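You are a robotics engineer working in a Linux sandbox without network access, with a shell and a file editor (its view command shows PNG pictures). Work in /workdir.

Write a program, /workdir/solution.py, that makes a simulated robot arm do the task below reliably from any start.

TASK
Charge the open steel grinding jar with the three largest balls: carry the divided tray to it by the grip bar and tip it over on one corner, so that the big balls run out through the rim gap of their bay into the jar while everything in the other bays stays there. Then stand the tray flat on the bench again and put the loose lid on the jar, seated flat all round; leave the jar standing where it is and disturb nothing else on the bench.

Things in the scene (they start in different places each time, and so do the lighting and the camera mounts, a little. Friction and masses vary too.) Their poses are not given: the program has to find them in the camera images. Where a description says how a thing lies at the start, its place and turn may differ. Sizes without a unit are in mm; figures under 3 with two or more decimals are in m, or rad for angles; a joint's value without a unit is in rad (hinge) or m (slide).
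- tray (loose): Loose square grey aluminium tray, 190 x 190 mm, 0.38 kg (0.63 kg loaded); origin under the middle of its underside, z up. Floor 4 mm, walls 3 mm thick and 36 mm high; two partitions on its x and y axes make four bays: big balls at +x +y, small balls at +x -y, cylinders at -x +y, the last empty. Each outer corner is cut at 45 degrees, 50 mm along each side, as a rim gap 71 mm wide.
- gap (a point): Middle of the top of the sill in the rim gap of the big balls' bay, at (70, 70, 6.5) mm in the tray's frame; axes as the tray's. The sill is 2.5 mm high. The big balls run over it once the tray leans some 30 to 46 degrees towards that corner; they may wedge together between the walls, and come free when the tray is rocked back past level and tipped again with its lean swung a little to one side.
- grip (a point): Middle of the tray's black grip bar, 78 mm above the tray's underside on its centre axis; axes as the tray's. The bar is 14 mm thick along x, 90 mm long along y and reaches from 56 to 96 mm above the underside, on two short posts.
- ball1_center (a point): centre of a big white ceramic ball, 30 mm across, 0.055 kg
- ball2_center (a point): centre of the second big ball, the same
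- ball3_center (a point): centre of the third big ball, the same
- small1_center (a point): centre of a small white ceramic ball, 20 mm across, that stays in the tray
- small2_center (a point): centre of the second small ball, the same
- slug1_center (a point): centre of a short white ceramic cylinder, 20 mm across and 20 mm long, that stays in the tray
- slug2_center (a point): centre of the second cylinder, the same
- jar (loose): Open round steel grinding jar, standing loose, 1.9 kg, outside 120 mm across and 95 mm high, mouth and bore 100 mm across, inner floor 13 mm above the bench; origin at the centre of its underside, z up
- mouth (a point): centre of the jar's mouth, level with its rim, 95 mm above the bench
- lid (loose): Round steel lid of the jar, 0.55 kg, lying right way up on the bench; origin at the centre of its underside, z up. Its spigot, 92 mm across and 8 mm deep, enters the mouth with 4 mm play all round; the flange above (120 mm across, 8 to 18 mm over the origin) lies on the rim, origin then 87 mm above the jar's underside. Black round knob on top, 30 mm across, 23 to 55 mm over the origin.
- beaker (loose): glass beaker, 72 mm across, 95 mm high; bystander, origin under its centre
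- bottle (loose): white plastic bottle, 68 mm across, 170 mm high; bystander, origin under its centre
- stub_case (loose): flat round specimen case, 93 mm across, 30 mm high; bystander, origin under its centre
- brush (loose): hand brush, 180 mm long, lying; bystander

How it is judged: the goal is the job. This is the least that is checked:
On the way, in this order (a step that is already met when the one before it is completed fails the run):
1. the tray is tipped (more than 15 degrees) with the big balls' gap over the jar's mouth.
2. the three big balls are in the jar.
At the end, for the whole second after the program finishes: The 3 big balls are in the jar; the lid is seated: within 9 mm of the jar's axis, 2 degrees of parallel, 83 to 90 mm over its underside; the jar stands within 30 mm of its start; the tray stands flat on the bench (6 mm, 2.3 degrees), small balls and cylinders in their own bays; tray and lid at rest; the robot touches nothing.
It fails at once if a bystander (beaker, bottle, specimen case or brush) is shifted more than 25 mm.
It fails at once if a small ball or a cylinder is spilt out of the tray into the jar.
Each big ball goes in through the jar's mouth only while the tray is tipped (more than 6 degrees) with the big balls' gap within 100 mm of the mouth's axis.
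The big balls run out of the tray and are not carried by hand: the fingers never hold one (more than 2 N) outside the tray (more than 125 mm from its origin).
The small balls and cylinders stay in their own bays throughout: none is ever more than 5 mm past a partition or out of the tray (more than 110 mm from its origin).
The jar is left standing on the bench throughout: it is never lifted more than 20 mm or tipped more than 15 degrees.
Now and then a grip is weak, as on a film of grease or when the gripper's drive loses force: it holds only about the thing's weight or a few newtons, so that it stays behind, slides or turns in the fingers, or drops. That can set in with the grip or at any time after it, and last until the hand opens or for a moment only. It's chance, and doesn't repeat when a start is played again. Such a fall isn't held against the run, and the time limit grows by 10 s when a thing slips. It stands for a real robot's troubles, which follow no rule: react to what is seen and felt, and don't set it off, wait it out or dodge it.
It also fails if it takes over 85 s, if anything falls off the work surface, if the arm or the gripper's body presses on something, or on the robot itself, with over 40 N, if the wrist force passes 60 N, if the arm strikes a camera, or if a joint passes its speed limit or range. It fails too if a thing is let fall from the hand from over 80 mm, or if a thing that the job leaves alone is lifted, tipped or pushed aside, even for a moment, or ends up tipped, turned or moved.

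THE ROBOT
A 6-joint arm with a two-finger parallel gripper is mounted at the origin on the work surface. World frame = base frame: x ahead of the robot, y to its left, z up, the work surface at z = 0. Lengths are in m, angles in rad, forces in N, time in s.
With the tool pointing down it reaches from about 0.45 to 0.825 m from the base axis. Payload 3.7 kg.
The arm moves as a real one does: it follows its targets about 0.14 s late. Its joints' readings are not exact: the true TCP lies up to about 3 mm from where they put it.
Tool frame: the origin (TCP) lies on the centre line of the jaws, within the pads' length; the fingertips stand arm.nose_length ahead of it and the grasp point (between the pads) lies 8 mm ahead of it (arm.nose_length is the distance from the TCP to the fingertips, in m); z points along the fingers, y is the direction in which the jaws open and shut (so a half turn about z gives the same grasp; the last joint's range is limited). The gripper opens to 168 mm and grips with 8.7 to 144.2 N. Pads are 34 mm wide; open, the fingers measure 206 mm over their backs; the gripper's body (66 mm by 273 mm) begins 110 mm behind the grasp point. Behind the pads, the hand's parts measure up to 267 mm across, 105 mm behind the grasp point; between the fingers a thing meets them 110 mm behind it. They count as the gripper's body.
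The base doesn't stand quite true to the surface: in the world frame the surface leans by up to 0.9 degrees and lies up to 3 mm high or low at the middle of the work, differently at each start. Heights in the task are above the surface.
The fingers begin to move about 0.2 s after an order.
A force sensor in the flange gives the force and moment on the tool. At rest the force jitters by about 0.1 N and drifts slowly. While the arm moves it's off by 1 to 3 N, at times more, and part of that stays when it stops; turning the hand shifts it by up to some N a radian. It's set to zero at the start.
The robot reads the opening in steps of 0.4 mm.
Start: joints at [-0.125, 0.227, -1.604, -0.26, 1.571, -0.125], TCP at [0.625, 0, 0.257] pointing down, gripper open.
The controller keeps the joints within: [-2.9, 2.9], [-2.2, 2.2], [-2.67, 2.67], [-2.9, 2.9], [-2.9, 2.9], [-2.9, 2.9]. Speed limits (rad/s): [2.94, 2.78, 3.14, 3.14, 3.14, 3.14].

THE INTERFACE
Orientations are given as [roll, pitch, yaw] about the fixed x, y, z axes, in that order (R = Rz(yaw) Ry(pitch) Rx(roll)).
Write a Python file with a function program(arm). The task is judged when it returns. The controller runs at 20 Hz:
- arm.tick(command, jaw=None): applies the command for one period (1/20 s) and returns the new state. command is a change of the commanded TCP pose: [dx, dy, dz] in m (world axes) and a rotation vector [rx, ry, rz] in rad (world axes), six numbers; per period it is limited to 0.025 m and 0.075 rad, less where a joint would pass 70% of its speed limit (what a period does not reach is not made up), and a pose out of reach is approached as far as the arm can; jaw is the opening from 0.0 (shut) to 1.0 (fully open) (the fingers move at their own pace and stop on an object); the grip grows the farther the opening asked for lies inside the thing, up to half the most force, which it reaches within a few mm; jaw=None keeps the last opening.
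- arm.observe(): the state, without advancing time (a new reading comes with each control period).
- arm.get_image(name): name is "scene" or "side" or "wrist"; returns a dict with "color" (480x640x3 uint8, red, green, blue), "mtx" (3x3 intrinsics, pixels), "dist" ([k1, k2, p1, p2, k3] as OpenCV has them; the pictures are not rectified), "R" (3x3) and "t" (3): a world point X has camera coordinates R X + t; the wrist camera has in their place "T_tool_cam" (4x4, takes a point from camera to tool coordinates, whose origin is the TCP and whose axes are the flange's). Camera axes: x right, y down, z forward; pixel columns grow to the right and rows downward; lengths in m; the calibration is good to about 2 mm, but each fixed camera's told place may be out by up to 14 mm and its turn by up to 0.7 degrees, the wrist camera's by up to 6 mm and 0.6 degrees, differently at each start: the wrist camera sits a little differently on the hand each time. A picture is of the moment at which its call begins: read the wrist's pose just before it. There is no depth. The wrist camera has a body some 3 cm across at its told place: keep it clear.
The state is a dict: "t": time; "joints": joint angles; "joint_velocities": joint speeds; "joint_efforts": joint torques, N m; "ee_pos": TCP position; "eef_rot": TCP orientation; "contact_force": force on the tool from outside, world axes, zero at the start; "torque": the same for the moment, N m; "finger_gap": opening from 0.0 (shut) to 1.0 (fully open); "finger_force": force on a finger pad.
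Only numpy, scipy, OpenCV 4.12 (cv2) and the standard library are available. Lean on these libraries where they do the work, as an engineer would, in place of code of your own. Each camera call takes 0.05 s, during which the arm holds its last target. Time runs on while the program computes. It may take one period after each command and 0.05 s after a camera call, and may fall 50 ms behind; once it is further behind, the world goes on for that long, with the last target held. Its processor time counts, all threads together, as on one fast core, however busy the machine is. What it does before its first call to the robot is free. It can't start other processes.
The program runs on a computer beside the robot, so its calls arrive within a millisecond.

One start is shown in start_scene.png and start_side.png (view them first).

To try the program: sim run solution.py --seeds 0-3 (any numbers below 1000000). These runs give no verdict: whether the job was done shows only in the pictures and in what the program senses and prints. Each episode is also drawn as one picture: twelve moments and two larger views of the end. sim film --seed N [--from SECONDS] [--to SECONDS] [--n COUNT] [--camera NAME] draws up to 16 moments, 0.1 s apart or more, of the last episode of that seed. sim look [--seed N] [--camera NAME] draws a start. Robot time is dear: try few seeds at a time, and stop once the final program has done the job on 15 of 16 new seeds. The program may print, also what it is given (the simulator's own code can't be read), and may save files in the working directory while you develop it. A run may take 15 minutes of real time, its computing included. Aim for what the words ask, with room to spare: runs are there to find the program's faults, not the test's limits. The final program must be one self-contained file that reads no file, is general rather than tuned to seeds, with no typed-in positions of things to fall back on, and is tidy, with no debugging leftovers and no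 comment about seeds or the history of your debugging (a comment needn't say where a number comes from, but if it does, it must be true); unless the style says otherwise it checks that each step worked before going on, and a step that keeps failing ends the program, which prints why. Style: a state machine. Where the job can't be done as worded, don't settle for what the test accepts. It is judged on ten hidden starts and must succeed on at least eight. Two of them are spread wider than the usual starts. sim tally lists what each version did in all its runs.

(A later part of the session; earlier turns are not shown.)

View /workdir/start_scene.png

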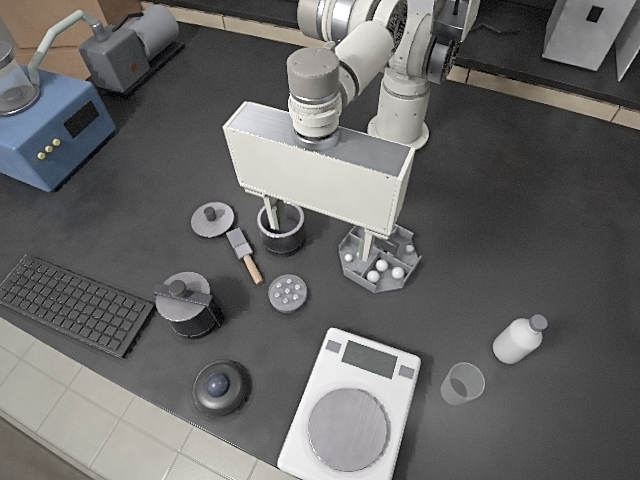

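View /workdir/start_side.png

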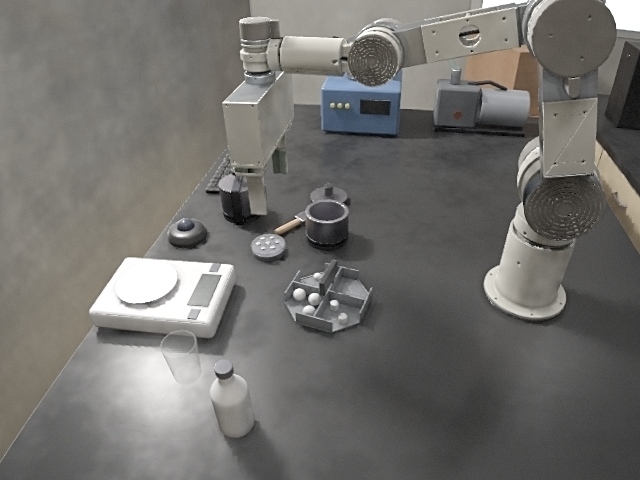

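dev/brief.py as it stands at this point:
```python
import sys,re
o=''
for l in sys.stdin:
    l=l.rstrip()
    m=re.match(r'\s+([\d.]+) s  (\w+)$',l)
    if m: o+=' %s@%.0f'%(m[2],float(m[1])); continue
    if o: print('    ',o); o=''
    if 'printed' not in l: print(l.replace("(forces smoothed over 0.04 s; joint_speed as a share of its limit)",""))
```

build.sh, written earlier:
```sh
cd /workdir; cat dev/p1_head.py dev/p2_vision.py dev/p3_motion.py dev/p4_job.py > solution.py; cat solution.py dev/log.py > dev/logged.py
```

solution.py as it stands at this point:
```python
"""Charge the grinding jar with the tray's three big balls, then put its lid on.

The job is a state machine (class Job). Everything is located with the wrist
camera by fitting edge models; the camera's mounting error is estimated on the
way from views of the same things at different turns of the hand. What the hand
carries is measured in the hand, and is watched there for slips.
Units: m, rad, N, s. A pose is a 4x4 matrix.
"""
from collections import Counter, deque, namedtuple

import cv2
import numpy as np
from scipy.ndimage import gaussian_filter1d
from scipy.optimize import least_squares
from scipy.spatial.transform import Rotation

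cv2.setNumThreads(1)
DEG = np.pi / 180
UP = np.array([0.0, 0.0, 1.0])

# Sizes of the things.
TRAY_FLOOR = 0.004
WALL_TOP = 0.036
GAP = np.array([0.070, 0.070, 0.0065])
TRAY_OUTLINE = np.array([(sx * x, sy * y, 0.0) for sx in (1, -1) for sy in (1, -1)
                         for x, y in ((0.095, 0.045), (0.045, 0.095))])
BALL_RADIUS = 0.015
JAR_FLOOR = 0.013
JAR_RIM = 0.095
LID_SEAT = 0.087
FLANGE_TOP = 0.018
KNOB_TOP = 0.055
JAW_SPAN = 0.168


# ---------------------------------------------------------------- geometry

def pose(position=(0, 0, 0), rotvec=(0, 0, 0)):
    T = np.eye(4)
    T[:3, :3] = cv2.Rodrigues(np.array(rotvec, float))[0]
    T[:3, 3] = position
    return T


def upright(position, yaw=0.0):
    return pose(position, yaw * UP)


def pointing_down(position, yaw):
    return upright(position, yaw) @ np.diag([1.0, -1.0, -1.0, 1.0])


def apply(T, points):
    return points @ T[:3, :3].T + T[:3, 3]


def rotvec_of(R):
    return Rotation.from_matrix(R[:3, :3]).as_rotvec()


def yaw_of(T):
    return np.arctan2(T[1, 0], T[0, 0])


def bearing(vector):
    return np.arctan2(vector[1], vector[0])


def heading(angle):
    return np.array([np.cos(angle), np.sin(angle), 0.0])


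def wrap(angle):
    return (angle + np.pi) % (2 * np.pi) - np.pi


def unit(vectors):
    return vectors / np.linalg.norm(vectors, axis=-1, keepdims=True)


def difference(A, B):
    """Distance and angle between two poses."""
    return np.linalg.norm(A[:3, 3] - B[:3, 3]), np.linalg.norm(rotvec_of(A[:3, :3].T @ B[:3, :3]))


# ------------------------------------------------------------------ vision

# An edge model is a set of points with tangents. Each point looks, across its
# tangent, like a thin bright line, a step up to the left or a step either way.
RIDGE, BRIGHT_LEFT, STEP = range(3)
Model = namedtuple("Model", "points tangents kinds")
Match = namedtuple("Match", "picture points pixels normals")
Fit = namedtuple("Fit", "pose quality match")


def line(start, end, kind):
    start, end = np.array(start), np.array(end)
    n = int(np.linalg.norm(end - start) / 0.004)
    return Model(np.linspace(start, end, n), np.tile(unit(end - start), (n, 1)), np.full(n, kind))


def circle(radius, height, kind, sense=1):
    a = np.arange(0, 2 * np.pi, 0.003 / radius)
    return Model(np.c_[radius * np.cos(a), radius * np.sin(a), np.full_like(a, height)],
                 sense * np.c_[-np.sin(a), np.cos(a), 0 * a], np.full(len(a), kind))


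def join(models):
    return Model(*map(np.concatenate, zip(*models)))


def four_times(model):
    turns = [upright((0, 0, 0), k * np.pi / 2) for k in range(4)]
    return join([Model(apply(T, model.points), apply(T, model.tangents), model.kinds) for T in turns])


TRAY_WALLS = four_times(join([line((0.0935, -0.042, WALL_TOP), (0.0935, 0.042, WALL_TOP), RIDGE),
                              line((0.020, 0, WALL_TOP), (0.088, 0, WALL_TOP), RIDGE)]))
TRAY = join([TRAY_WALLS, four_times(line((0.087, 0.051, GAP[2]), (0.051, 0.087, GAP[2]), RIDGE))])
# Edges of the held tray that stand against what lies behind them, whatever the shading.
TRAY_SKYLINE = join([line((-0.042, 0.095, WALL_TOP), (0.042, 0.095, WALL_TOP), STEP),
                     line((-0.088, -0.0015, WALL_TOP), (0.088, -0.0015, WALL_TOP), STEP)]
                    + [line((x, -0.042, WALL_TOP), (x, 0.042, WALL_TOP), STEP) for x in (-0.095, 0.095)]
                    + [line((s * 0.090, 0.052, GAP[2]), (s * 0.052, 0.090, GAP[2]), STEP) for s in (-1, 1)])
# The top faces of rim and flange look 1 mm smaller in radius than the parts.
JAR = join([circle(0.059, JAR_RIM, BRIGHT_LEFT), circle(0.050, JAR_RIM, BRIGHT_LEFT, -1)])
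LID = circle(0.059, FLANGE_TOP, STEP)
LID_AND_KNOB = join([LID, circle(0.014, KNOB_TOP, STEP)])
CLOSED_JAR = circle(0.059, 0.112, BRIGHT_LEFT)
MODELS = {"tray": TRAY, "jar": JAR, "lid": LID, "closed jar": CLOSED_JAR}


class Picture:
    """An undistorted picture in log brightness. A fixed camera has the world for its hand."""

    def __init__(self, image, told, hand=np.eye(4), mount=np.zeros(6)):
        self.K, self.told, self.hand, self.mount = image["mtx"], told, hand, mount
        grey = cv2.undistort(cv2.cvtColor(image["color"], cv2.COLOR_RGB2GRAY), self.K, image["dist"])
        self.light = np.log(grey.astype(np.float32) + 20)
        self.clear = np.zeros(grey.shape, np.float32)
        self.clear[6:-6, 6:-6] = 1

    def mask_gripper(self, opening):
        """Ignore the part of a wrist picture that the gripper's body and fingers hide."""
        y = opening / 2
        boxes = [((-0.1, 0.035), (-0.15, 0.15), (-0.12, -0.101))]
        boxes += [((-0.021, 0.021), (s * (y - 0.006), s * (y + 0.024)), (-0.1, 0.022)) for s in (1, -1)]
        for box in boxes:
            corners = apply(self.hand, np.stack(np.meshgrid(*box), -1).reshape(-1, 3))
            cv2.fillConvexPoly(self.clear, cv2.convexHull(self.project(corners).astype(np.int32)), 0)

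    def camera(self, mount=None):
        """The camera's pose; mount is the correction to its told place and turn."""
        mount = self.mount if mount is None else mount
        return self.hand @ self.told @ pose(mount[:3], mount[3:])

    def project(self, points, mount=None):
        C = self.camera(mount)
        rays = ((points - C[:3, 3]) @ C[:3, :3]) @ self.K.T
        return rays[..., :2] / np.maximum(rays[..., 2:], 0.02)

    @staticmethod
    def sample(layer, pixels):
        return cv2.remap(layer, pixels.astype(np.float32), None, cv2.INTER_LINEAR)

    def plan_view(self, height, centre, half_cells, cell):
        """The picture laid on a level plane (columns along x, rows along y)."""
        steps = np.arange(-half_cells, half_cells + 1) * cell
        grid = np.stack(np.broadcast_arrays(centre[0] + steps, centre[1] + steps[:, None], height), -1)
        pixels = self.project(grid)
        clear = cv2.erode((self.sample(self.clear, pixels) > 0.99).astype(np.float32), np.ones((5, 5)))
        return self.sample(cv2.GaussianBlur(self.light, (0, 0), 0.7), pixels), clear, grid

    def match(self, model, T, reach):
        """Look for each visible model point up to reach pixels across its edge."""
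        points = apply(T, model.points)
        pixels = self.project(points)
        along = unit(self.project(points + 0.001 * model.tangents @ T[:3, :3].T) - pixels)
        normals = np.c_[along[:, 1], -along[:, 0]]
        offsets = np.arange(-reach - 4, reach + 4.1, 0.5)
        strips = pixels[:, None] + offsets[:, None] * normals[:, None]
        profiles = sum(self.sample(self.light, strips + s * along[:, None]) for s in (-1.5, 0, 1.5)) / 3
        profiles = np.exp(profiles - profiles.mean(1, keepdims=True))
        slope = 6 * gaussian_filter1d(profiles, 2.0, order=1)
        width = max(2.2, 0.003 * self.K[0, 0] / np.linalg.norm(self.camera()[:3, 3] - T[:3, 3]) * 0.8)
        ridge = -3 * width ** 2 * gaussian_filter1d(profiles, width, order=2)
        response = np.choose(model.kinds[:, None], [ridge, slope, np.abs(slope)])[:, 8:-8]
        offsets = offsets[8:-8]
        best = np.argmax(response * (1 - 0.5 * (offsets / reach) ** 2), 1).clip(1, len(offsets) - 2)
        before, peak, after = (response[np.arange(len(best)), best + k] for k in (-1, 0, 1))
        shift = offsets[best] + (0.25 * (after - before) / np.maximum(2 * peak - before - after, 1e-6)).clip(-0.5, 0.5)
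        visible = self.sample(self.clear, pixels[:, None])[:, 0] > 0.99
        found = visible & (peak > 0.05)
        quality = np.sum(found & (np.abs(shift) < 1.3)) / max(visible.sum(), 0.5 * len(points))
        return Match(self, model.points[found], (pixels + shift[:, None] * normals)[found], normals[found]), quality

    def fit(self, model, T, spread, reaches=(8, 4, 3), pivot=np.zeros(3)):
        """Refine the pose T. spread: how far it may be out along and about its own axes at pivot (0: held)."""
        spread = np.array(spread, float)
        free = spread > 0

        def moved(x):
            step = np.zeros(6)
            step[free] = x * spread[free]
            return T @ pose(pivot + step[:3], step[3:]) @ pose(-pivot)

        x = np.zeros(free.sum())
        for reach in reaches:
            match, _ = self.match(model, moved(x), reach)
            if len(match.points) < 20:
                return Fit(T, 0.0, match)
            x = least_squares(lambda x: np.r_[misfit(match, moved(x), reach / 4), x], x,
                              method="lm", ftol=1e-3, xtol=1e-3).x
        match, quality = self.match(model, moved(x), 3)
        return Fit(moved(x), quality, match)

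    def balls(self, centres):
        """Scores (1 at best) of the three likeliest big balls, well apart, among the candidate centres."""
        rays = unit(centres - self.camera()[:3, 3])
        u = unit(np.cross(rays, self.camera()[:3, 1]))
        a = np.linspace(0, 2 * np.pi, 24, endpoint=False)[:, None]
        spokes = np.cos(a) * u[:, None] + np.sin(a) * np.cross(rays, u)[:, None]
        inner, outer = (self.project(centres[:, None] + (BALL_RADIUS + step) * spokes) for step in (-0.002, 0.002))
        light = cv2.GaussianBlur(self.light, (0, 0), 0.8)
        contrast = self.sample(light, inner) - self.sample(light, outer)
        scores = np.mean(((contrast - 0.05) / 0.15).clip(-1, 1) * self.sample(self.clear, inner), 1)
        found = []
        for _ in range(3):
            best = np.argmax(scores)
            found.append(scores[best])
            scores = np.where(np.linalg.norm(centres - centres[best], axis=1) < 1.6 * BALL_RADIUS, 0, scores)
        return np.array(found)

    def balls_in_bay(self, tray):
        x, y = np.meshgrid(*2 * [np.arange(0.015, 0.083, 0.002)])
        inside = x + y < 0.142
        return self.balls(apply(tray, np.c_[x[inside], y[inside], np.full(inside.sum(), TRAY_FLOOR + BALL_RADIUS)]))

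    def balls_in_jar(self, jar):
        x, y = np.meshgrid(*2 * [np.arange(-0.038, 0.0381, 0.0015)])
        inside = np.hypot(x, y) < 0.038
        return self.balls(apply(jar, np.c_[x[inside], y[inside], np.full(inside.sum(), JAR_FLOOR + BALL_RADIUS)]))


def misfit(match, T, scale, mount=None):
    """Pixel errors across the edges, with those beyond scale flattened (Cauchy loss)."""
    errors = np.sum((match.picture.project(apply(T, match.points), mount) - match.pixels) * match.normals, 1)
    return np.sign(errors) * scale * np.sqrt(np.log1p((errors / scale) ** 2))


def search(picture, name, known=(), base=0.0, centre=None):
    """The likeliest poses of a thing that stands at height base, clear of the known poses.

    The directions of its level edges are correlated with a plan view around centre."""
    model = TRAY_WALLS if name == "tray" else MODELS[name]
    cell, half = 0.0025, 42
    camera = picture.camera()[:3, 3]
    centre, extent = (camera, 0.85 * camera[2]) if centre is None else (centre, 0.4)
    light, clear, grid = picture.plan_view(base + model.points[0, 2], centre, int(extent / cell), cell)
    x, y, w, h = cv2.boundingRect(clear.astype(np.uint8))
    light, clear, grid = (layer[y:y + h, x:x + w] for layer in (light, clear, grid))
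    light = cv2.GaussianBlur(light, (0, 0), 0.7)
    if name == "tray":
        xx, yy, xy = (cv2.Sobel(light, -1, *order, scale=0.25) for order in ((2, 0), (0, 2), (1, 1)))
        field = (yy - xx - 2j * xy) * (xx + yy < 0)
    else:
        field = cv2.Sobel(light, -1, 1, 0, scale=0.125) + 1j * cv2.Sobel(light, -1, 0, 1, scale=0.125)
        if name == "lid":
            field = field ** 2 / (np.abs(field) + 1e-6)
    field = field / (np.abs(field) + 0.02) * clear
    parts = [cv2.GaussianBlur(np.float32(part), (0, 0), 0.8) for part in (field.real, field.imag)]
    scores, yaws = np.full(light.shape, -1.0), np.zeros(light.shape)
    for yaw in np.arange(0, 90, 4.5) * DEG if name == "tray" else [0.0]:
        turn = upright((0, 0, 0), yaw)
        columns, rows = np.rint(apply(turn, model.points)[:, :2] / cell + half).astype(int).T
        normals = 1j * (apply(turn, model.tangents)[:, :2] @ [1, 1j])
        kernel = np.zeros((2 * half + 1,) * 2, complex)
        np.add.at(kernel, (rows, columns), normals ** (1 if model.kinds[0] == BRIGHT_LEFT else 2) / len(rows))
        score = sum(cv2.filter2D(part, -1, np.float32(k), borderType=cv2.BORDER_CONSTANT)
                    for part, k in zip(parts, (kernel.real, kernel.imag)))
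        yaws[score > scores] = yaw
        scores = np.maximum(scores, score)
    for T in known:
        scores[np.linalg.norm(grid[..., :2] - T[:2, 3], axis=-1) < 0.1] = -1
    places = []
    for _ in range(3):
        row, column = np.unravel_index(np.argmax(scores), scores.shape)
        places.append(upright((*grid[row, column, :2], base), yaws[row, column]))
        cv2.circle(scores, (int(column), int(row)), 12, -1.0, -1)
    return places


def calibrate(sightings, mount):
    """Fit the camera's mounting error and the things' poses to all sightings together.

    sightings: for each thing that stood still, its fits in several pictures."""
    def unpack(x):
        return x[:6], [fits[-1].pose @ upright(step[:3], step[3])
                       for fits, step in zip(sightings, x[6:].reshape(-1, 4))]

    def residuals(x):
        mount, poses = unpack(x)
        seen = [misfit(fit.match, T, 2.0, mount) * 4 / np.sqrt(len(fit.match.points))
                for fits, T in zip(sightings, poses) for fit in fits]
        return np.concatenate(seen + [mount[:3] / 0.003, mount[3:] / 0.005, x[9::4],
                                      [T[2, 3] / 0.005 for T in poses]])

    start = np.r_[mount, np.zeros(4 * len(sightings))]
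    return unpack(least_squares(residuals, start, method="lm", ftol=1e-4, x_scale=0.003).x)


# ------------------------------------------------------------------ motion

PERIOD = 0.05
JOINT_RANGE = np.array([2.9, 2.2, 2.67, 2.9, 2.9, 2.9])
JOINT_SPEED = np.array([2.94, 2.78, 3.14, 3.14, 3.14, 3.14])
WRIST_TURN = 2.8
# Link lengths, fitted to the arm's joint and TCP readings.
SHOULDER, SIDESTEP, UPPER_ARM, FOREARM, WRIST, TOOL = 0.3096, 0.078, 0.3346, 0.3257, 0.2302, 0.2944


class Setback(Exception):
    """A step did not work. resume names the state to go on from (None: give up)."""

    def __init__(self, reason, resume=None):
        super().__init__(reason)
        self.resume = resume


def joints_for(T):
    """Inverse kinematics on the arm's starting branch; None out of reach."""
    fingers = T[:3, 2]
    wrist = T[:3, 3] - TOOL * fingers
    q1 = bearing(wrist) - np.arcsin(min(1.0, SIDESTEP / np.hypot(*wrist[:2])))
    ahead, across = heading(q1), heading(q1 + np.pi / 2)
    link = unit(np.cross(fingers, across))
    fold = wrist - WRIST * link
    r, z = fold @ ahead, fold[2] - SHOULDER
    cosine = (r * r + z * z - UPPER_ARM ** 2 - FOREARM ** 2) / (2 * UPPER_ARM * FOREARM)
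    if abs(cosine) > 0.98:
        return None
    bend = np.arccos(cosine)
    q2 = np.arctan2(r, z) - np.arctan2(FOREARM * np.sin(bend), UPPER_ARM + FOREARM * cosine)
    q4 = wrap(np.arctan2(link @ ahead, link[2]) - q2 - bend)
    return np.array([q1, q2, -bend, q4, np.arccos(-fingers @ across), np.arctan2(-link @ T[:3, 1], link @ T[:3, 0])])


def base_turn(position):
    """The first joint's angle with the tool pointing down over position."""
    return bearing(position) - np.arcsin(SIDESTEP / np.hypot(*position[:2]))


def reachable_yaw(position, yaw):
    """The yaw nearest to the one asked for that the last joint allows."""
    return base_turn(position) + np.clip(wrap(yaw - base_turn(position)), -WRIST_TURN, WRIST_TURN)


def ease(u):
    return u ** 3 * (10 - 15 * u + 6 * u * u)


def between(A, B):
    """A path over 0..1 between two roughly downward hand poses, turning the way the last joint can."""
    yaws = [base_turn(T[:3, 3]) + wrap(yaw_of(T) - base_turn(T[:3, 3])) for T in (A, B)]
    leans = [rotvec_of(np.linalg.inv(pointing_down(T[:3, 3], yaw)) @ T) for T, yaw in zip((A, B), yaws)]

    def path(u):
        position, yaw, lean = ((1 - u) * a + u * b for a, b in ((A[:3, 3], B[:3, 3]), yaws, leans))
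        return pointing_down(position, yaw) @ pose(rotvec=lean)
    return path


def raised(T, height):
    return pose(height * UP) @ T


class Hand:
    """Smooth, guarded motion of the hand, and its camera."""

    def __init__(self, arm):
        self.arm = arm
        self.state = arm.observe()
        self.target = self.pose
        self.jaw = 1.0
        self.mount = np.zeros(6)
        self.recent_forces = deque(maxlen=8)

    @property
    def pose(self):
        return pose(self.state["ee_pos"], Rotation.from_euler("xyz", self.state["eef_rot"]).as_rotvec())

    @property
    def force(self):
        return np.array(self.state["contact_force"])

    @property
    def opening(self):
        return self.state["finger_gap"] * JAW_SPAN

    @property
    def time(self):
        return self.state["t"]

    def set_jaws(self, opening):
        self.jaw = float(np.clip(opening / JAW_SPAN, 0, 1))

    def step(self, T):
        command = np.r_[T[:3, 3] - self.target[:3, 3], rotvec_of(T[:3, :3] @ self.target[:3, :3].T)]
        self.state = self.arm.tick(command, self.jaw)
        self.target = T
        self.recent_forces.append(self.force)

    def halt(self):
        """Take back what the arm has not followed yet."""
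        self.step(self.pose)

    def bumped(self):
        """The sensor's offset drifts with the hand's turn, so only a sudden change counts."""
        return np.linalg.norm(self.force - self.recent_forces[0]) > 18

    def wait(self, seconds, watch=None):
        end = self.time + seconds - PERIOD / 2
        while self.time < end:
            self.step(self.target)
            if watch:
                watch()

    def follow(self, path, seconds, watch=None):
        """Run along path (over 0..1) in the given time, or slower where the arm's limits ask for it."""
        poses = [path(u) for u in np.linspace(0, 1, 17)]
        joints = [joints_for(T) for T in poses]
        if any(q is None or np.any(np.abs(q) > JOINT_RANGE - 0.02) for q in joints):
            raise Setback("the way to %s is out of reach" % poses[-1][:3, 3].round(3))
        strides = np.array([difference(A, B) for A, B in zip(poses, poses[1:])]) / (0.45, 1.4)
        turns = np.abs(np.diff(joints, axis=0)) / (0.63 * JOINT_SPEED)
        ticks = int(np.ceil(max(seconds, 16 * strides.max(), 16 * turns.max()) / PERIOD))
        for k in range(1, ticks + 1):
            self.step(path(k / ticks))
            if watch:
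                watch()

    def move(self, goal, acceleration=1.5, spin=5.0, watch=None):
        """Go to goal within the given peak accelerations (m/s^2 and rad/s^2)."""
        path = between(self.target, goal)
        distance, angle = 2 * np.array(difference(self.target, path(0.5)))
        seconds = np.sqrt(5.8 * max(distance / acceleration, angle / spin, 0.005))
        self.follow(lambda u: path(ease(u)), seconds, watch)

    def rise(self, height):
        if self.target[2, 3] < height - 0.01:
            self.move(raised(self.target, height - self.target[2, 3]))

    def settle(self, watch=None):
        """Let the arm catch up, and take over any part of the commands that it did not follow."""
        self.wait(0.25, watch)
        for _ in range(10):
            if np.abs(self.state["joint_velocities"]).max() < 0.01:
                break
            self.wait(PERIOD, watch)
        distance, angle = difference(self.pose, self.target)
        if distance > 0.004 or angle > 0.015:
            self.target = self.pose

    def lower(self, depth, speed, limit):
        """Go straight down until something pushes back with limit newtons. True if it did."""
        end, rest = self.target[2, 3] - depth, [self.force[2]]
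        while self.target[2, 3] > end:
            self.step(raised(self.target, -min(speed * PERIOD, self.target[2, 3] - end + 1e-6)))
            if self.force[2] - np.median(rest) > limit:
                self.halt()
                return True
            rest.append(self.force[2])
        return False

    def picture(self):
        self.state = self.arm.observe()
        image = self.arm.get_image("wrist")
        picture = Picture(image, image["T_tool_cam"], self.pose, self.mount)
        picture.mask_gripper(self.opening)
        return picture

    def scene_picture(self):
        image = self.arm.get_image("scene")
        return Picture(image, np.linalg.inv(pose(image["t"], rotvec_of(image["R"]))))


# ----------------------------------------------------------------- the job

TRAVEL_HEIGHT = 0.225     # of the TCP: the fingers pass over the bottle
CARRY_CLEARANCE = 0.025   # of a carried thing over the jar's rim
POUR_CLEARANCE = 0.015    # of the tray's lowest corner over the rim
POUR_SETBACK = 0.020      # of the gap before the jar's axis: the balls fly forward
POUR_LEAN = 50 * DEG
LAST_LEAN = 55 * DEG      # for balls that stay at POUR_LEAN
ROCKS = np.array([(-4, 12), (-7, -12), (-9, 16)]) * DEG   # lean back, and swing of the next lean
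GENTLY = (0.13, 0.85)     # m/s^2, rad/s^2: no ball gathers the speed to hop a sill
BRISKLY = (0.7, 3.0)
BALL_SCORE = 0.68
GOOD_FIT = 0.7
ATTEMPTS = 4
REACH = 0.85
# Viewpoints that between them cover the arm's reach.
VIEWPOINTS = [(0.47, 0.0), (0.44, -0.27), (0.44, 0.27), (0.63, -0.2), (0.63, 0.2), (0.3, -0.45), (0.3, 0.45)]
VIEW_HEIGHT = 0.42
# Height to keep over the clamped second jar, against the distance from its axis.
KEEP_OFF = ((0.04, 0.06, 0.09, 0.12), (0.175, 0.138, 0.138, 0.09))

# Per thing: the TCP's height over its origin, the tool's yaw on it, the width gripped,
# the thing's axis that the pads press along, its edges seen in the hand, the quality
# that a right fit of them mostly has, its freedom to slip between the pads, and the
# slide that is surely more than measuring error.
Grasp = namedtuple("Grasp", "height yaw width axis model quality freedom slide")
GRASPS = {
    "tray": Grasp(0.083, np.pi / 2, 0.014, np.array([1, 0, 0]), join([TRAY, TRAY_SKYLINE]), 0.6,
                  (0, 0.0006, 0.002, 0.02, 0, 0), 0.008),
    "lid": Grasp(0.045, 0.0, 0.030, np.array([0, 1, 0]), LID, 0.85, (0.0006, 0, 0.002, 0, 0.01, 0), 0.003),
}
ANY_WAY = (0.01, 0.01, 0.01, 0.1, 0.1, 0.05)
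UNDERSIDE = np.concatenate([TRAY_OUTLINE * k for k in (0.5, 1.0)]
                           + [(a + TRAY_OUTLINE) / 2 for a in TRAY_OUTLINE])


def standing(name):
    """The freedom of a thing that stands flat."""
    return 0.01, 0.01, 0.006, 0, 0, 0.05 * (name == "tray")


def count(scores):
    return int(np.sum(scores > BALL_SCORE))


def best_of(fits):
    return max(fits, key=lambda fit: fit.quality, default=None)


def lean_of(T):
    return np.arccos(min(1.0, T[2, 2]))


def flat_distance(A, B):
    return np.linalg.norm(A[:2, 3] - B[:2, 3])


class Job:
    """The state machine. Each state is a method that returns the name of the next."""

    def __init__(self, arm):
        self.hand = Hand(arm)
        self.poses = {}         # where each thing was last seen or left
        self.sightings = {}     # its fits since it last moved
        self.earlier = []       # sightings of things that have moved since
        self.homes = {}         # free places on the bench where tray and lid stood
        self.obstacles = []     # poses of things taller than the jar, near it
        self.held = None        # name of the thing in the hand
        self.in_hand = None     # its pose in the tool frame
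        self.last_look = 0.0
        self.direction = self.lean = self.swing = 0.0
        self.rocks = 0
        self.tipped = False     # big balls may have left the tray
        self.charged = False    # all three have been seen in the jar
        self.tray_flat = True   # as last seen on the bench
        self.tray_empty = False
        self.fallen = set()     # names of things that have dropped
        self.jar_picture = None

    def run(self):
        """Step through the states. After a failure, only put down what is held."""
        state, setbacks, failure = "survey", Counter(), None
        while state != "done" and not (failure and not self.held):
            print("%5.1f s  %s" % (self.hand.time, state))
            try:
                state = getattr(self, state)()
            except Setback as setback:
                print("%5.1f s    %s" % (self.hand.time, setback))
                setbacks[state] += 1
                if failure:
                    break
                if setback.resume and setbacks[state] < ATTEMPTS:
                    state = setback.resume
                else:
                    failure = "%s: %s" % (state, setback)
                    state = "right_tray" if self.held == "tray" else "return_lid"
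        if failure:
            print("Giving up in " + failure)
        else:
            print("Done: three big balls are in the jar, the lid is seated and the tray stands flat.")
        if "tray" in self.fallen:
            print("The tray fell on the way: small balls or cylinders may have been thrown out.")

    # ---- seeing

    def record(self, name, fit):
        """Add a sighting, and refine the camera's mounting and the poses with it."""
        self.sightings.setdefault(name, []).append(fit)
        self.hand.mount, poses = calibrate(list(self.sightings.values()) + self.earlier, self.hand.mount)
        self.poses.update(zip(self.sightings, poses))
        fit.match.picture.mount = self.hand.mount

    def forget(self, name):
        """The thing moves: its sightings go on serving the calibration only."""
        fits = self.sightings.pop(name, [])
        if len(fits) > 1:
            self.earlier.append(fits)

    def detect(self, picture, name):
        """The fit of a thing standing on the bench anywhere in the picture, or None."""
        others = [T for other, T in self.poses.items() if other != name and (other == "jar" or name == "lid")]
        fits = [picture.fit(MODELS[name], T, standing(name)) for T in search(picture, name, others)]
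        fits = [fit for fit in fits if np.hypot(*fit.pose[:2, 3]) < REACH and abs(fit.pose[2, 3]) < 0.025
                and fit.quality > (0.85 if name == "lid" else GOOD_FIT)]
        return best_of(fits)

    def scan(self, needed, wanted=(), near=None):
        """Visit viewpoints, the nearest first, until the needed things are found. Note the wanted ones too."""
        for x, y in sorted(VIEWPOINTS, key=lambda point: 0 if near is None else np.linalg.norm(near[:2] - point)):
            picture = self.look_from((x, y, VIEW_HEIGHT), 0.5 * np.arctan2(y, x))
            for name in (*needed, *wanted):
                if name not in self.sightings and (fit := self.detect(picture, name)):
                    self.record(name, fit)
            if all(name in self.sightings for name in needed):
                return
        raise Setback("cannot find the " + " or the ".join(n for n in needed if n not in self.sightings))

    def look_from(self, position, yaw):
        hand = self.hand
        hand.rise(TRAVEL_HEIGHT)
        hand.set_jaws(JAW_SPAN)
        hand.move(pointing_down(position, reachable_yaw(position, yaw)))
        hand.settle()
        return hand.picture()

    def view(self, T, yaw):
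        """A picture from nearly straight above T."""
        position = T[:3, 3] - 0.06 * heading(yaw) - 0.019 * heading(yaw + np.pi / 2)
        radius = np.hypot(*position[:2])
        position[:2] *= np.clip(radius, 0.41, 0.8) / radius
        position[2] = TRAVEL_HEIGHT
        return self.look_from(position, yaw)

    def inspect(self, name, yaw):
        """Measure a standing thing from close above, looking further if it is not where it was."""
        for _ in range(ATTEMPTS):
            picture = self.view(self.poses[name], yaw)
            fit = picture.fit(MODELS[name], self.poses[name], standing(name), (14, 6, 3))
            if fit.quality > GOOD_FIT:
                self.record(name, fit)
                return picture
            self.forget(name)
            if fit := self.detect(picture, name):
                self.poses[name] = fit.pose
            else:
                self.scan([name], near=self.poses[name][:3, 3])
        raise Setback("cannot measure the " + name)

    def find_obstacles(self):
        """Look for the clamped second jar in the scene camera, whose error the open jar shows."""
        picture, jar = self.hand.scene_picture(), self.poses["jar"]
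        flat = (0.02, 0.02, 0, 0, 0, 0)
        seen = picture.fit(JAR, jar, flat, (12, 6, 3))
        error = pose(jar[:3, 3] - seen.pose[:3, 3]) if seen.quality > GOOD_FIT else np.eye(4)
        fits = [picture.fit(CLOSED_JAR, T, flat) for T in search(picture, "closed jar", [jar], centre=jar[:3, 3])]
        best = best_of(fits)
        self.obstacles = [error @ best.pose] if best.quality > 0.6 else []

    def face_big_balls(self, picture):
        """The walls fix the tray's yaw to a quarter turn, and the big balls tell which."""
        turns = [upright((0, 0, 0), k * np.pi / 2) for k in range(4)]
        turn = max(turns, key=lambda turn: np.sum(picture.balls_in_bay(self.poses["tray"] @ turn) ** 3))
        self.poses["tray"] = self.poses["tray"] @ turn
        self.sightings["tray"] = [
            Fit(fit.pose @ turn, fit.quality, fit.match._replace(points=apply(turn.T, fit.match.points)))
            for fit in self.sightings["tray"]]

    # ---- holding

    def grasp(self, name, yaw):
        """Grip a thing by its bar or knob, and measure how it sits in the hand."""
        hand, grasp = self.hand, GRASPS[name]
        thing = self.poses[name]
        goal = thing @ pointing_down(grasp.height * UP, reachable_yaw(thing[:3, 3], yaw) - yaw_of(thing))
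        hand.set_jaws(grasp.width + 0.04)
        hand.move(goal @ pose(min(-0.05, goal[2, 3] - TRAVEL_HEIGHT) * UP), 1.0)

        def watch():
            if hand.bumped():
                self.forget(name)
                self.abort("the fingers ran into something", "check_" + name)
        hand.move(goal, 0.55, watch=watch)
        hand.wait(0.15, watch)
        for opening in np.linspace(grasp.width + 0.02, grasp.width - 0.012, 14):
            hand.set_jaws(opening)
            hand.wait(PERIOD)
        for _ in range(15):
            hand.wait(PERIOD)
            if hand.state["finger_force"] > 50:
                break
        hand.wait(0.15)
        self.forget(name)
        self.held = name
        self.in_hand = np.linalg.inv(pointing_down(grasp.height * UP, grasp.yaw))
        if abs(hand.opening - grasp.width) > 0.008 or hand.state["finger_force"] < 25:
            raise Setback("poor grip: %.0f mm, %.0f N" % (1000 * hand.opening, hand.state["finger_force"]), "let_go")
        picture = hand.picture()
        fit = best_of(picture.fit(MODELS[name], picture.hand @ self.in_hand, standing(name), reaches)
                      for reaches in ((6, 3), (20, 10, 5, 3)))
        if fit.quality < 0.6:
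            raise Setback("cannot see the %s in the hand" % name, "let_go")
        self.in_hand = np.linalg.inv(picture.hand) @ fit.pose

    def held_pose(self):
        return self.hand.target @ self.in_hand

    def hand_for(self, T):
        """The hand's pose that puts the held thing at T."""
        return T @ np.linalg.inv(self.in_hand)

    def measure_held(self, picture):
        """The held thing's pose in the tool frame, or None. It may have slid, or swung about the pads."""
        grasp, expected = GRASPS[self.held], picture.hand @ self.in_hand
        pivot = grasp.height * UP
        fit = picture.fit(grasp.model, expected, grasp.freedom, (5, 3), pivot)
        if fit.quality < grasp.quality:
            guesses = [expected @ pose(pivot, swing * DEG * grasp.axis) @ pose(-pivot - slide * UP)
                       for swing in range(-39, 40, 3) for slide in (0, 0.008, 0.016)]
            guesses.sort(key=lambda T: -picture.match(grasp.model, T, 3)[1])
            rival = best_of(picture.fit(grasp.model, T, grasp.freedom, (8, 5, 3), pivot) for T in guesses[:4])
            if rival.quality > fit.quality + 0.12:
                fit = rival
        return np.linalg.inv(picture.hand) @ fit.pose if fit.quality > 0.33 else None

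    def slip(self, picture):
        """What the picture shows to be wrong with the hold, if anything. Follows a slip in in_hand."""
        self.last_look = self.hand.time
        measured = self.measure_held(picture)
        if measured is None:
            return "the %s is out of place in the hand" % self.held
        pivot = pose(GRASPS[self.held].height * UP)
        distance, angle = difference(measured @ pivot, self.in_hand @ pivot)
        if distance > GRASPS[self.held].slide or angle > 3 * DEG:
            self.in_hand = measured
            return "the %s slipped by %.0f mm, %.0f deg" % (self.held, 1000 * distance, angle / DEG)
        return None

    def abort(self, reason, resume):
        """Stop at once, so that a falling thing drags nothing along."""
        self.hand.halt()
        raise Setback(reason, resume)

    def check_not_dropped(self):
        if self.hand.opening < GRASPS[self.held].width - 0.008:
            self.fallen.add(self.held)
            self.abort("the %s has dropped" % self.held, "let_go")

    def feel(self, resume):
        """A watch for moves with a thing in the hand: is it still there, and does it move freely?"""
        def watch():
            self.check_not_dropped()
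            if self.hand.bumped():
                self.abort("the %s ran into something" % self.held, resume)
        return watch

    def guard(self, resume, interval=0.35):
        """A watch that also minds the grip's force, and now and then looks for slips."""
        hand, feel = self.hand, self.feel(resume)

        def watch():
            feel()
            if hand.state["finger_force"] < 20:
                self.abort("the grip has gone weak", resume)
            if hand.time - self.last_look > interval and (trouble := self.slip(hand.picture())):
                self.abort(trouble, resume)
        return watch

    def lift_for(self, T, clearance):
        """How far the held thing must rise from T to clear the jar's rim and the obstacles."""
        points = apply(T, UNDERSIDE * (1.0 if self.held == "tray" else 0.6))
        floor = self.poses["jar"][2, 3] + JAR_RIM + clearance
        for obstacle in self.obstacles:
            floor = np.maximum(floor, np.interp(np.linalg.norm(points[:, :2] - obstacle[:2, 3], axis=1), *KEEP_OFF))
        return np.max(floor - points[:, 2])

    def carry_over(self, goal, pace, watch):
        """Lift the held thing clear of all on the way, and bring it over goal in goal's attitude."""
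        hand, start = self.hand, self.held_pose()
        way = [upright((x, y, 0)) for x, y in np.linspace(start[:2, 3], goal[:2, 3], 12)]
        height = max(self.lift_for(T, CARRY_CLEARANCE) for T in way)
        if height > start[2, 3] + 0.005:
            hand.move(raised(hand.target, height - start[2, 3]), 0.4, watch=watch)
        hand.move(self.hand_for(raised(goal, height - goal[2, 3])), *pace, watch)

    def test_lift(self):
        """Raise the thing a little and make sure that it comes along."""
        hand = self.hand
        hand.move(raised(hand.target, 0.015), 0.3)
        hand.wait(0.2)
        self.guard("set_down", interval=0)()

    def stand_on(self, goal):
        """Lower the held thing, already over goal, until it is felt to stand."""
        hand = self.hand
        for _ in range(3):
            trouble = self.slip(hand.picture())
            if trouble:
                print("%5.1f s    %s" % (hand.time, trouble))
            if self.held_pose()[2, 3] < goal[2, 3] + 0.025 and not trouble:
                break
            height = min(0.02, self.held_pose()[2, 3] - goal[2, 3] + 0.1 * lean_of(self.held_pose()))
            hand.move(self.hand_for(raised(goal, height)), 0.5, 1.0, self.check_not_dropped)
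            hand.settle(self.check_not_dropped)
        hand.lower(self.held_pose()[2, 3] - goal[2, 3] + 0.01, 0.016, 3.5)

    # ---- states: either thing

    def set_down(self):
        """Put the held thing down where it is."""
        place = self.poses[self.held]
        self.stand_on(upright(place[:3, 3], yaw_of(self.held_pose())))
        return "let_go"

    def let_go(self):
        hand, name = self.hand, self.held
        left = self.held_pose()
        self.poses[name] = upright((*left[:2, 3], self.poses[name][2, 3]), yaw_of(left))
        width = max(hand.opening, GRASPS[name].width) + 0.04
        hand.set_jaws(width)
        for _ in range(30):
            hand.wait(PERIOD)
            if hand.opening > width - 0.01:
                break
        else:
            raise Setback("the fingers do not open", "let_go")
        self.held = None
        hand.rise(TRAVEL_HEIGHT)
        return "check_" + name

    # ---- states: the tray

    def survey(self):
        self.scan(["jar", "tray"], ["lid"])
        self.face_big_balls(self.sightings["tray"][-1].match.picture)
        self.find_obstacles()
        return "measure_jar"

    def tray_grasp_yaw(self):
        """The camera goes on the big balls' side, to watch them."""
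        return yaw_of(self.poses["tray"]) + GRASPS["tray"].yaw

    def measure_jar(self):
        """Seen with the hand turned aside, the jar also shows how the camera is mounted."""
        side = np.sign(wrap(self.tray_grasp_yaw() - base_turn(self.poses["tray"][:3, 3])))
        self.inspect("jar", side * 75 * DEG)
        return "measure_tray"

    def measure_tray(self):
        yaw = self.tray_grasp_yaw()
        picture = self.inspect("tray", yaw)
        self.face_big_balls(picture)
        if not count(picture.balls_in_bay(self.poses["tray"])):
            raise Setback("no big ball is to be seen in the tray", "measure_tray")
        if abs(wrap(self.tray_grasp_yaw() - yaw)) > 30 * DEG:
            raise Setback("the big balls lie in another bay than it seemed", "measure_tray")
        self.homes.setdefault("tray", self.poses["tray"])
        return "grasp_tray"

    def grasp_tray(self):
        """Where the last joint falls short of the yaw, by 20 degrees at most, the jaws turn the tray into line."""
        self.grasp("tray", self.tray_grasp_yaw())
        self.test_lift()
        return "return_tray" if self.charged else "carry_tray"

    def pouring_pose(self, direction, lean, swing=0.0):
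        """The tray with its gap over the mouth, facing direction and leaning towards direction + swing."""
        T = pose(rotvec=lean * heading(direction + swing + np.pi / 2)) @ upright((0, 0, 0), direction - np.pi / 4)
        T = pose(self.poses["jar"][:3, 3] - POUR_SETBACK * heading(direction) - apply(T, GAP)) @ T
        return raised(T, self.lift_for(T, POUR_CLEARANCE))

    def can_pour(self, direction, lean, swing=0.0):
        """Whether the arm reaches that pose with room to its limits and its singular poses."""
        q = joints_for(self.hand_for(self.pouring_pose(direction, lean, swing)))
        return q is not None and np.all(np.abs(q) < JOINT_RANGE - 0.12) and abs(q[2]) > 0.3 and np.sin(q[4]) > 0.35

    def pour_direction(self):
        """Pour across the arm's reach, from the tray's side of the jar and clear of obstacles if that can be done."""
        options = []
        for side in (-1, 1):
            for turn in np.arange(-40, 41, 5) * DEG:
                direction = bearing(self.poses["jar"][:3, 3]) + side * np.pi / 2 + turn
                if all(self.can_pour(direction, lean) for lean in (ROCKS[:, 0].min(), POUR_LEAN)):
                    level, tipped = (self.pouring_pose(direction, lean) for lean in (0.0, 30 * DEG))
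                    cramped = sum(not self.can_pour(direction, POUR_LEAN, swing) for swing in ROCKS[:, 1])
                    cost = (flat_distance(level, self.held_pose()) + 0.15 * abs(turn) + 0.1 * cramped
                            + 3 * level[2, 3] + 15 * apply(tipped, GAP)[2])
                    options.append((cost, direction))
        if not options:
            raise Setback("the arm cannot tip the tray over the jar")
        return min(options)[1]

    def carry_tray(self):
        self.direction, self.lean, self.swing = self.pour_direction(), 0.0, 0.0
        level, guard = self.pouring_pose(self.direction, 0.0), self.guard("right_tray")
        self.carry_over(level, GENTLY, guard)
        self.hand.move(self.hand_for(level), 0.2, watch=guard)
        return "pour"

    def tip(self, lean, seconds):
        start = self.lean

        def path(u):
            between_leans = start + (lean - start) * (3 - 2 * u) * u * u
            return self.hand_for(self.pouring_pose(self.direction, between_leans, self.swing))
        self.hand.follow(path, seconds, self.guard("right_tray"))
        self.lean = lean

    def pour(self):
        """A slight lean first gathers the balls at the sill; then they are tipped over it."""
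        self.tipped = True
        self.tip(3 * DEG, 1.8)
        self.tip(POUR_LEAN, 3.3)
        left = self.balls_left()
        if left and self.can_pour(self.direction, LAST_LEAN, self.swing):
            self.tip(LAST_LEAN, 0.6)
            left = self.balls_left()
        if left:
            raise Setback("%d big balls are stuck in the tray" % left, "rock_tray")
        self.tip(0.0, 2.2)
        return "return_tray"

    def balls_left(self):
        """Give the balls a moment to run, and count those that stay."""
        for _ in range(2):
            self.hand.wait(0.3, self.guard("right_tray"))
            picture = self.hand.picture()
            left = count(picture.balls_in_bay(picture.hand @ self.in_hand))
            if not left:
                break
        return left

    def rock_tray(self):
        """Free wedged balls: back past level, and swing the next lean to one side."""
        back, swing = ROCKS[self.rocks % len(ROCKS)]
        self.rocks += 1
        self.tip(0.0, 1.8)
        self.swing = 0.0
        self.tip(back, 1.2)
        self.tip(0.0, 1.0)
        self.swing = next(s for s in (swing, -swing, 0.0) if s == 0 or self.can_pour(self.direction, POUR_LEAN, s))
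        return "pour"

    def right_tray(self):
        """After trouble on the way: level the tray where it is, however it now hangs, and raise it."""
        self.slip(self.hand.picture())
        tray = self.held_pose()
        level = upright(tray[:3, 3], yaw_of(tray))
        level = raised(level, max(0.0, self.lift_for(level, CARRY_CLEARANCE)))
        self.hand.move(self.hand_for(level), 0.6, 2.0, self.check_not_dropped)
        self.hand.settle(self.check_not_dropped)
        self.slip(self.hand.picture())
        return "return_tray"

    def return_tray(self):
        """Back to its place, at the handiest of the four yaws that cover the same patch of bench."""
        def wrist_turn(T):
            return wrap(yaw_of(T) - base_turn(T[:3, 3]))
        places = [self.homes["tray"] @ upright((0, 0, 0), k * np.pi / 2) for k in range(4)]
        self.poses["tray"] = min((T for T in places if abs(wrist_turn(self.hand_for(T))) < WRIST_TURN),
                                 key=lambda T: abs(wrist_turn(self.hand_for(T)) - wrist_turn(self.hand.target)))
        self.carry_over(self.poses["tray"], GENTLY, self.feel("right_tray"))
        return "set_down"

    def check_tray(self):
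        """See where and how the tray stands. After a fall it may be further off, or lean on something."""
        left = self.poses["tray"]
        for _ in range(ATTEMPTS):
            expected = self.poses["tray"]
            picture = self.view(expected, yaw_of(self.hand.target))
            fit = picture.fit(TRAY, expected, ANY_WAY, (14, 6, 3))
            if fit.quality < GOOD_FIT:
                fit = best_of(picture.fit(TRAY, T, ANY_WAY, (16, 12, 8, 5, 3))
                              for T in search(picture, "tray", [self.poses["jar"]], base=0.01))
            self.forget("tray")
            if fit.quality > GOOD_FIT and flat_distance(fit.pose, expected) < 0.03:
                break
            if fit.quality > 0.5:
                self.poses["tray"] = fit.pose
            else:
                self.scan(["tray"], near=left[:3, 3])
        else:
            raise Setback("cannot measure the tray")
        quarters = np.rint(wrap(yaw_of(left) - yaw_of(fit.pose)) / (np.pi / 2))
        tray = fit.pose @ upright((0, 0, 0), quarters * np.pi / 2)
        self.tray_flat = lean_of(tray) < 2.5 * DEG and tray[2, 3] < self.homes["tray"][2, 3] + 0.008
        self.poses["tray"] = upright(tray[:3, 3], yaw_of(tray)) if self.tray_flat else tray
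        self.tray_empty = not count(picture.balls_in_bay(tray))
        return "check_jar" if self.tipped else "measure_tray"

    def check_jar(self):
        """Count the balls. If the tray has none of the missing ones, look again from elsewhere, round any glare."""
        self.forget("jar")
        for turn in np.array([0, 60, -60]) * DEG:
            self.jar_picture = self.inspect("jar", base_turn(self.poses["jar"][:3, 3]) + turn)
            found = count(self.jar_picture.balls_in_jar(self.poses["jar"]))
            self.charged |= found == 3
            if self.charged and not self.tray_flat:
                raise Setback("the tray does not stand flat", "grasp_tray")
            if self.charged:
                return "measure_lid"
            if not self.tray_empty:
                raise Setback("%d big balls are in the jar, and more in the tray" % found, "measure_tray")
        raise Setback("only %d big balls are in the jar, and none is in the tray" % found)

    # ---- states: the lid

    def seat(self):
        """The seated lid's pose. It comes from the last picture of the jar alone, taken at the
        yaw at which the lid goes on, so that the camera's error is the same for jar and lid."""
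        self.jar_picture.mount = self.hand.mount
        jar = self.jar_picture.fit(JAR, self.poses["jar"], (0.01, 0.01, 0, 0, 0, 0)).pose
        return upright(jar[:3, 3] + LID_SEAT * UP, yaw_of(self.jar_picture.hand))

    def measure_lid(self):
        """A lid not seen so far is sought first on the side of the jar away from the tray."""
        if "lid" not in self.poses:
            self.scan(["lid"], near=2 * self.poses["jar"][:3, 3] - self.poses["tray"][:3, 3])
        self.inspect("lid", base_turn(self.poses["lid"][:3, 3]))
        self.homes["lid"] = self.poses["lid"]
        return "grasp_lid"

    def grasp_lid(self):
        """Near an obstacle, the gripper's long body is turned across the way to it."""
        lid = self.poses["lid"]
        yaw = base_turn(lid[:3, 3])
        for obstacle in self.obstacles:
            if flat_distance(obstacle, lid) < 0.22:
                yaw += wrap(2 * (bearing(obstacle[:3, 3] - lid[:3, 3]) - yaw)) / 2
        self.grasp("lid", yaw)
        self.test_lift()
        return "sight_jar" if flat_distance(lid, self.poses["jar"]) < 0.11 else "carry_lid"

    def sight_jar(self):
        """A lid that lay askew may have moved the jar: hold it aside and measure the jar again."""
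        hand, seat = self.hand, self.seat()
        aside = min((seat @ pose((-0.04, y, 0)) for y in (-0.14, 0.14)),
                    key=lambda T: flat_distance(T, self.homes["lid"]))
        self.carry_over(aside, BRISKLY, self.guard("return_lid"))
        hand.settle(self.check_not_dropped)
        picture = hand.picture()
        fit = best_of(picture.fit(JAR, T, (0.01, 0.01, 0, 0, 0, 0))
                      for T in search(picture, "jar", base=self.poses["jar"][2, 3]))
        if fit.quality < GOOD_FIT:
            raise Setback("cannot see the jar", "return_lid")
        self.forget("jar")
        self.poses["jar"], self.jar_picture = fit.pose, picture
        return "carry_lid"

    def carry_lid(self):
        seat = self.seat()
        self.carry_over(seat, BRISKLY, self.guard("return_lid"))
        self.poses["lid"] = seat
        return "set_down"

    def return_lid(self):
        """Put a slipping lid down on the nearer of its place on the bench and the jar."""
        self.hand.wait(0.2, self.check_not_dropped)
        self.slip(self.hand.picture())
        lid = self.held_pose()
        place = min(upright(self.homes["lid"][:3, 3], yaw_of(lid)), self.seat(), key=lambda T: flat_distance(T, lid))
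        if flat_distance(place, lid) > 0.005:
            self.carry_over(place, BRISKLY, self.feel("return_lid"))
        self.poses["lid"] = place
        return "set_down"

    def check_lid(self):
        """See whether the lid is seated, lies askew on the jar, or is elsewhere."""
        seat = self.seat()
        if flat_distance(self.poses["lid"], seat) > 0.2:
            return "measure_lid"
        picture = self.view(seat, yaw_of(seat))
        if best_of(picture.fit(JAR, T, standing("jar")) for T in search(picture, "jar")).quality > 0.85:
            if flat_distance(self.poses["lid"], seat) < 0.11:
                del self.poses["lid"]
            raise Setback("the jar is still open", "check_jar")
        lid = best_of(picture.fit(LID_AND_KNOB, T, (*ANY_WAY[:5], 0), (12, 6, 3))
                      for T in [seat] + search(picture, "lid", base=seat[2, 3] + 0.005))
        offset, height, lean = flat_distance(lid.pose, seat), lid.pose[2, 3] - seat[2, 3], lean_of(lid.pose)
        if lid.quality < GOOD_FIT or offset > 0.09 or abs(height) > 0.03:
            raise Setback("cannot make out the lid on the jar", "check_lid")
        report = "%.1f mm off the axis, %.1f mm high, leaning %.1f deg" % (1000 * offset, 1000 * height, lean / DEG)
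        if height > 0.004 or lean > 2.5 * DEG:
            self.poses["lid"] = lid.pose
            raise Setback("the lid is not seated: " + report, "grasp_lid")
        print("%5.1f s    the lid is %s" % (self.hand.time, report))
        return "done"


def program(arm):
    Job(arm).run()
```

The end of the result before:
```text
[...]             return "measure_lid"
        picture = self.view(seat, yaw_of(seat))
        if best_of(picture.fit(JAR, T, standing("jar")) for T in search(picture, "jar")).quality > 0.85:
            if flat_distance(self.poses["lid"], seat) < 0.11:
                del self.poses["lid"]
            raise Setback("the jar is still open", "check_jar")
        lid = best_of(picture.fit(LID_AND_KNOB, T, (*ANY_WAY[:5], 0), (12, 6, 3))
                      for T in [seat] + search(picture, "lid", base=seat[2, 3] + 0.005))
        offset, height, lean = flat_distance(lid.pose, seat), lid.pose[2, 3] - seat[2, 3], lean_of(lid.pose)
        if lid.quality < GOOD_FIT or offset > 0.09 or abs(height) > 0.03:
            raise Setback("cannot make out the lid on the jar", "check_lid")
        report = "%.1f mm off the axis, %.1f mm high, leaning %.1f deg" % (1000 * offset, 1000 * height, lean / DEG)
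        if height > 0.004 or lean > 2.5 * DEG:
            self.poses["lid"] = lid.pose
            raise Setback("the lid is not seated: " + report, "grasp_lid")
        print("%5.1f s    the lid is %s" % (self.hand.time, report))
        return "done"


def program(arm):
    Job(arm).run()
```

```bash
cd /workdir; python3 - <<'E'
s=open('dev/p3_motion.py').read()
s=s.replace("        self.step(self.pose)\n","        self.recent_forces.clear()\n        self.step(self.pose)\n")
open('dev/p3_motion.py','w').write(s)
s=open('dev/p4_job.py').read()
s=s.replace('''def lean_of(T):''','''def on_bench(T):
    return np.hypot(*T[:2, 3]) < REACH and abs(T[2, 3]) < 0.025


def lean_of(T):''')
s=s.replace('''        fits = [picture.fit(MODELS[name], T, standing(name)) for T in search(picture, name, others)]
        fits = [fit for fit in fits if np.hypot(*fit.pose[:2, 3]) < REACH and abs(fit.pose[2, 3]) < 0.025
                and fit.quality > (0.85 if name == "lid" else GOOD_FIT)]
        return best_of(fits)''','''        fits = [picture.fit(MODELS[name], T, standing(name)) for T in search(picture, name, others + self.obstacles)]
        return best_of(fit for fit in fits
                       if on_bench(fit.pose) and fit.quality > (0.85 if name == "lid" else GOOD_FIT))''')
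s=s.replace('''            if fit.quality > GOOD_FIT:
                self.record''','''            if fit.quality > GOOD_FIT and on_bench(fit.pose):
                self.record''')
s=s.replace('''                    state = "right_tray" if self.held == "tray" else "return_lid"
''','''                    put_back = "right_tray" if self.held == "tray" else "return_lid"
                    state = setback.resume if setback.resume in ("set_down", "let_go") else put_back
''')
s=s.replace("        if height > 0.004 or lean > 2.5 * DEG:","        # On the rim it lies 8 mm high. The height is the least sure figure, so a centred lid gets more room.\n        if height > (0.0065 if offset < 0.004 else 0.004) or lean > 2.5 * DEG:")
s=s.replace('''        fits = [picture.fit(CLOSED_JAR, T, flat) for T in search(picture, "closed jar", [jar], centre=jar[:3, 3])]
        best = best_of(fits)
''','''        best = best_of(picture.fit(CLOSED_JAR, T, flat) for T in search(picture, "closed jar", [jar], centre=jar[:3, 3]))
''')
s=s.replace("BRISKLY = (0.7, 3.0)\n","BRISKLY = (0.7, 3.0)      # the same for the lid\n")
s=s.replace("UNDERSIDE = np","# Points spread over the tray's underside; scaled by 0.6 they cover the lid's.\nUNDERSIDE = np")
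s=s.replace("between_leans","now")
open('dev/p4_job.py','w').write(s)
E
sh dev/build.sh; python3 -m pyflakes solution.py 2>/dev/null; sim run solution.py --seeds 100-107 | python3 dev/brief.py
```

```text
seed 100: ran (68.67 s, 1.17 s of it while the program computed)
  peaks : {'wrist_N': 10.49, 'joint_speed': 0.56}
      survey@0 measure_jar@1 measure_tray@4 grasp_tray@6 carry_tray@9
     16.7 s    the tray slipped by 9 mm, 2 deg
      right_tray@17 return_tray@17 set_down@21 let_go@24 check_tray@25 measure_tray@26 grasp_tray@26 carry_tray@30 pour@36 return_tray@45 set_down@49 let_go@52 check_tray@53 check_jar@54 measure_lid@55 grasp_lid@56 carry_lid@60 set_down@63 let_go@65 check_lid@66
     67.3 s    the lid is 0.6 mm off the axis, 0.6 mm high, leaning 0.8 deg
    Done: three big balls are in the jar, the lid is seated and the tray stands flat.
seed 101: ran (48.73 s, 0.38 s of it while the program computed)
  peaks : {'wrist_N': 7.96, 'joint_speed': 0.52}
      survey@0 measure_jar@1 measure_tray@4 grasp_tray@5 carry_tray@9 pour@16 return_tray@24 set_down@28 let_go@31 check_tray@32 check_jar@33 measure_lid@34 grasp_lid@36 carry_lid@40 set_down@43 let_go@45 check_lid@46
     47.3 s    the lid is 0.9 mm off the axis, 1.2 mm high, leaning 0.5 deg
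    Done: three big balls are in the jar, the lid is seated and the tray stands flat.
seed 102: ran (51.16 s, 0.31 s of it while the program computed)
  peaks : {'wrist_N': 11.66, 'joint_speed': 0.61}
      survey@0 measure_jar@1 measure_tray@4 grasp_tray@6 carry_tray@10 pour@17 return_tray@26 set_down@30 let_go@33 check_tray@34 check_jar@35 measure_lid@37 grasp_lid@38 carry_lid@42 set_down@45 let_go@48 check_lid@49
     49.8 s    the lid is 0.7 mm off the axis, -5.6 mm high, leaning 0.7 deg
    Done: three big balls are in the jar, the lid is seated and the tray stands flat.
seed 103: ran (49.72 s, 0.37 s of it while the program computed)
  peaks : {'wrist_N': 12.62, 'joint_speed': 0.56}
      survey@0 measure_jar@1 measure_tray@4 grasp_tray@5 carry_tray@9 pour@15 return_tray@24 set_down@27 let_go@30 check_tray@31 check_jar@32 measure_lid@34 grasp_lid@37 carry_lid@41 set_down@44 let_go@46 check_lid@48
     48.4 s    the lid is 0.7 mm off the axis, -1.3 mm high, leaning 0.4 deg
    Done: three big balls are in the jar, the lid is seated and the tray stands flat.
seed 104: ran (49.01 s, 0.86 s of it while the program computed)
  peaks : {'wrist_N': 18.1, 'joint_speed': 0.55}
      survey@0 measure_jar@1 measure_tray@4 grasp_tray@6 carry_tray@9 pour@15 return_tray@24 set_down@28 let_go@31 check_tray@32 check_jar@33 measure_lid@35 grasp_lid@36 carry_lid@40 set_down@43 let_go@46 check_lid@47
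     47.7 s    the lid is 0.9 mm off the axis, -1.4 mm high, leaning 1.5 deg
    Done: three big balls are in the jar, the lid is seated and the tray stands flat.
seed 105: ran (49.21 s, 0.46 s of it while the program computed)
  peaks : {'wrist_N': 12.76, 'joint_speed': 0.59}
      survey@0 measure_jar@1 measure_tray@4 grasp_tray@6 carry_tray@9 pour@16 return_tray@24 set_down@28 let_go@31 check_tray@32 check_jar@33 measure_lid@35 grasp_lid@36 carry_lid@41 set_down@44 let_go@46 check_lid@47
     47.8 s    the lid is 0.8 mm off the axis, 0.9 mm high, leaning 0.8 deg
    Done: three big balls are in the jar, the lid is seated and the tray stands flat.
seed 106: ran (47.27 s, 0.37 s of it while the program computed)
  peaks : {'wrist_N': 16.17, 'joint_speed': 0.52}
      survey@0 measure_jar@1 measure_tray@4 grasp_tray@5 carry_tray@9 pour@16 return_tray@24 set_down@27 let_go@30 check_tray@31 check_jar@32 measure_lid@33 grasp_lid@35 carry_lid@39 set_down@42 let_go@44 check_lid@45
     45.9 s    the lid is 1.3 mm off the axis, 0.9 mm high, leaning 0.6 deg
    Done: three big balls are in the jar, the lid is seated and the tray stands flat.
seed 107: ran (46.59 s, 0.34 s of it while the program computed)
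  peaks : {'wrist_N': 8.98, 'joint_speed': 0.47}
      survey@0 measure_jar@1 measure_tray@4 grasp_tray@5 carry_tray@9 pour@14 return_tray@22 set_down@25 let_go@28 check_tray@29 check_jar@30 measure_lid@32 grasp_lid@33 carry_lid@38 set_down@41 let_go@43 check_lid@44
     45.2 s    the lid is 1.1 mm off the axis, -0.5 mm high, leaning 0.6 deg
    Done: three big balls are in the jar, the lid is seated and the tray stands flat.
seed 100 drawn, picture: /workdir/pics/film_47_100.png
seed 101 drawn, picture: /workdir/pics/film_47_101.png
seed 102 drawn, picture: /workdir/pics/film_47_102.png
seed 103 drawn, picture: /workdir/pics/film_47_103.png
seed 104 drawn, picture: /workdir/pics/film_47_104.png
seed 105 drawn, picture: /workdir/pics/film_47_105.png
seed 106 drawn, picture: /workdir/pics/film_47_106.png
seed 107 drawn, picture: /workdir/pics/film_47_107.png
8 run
```

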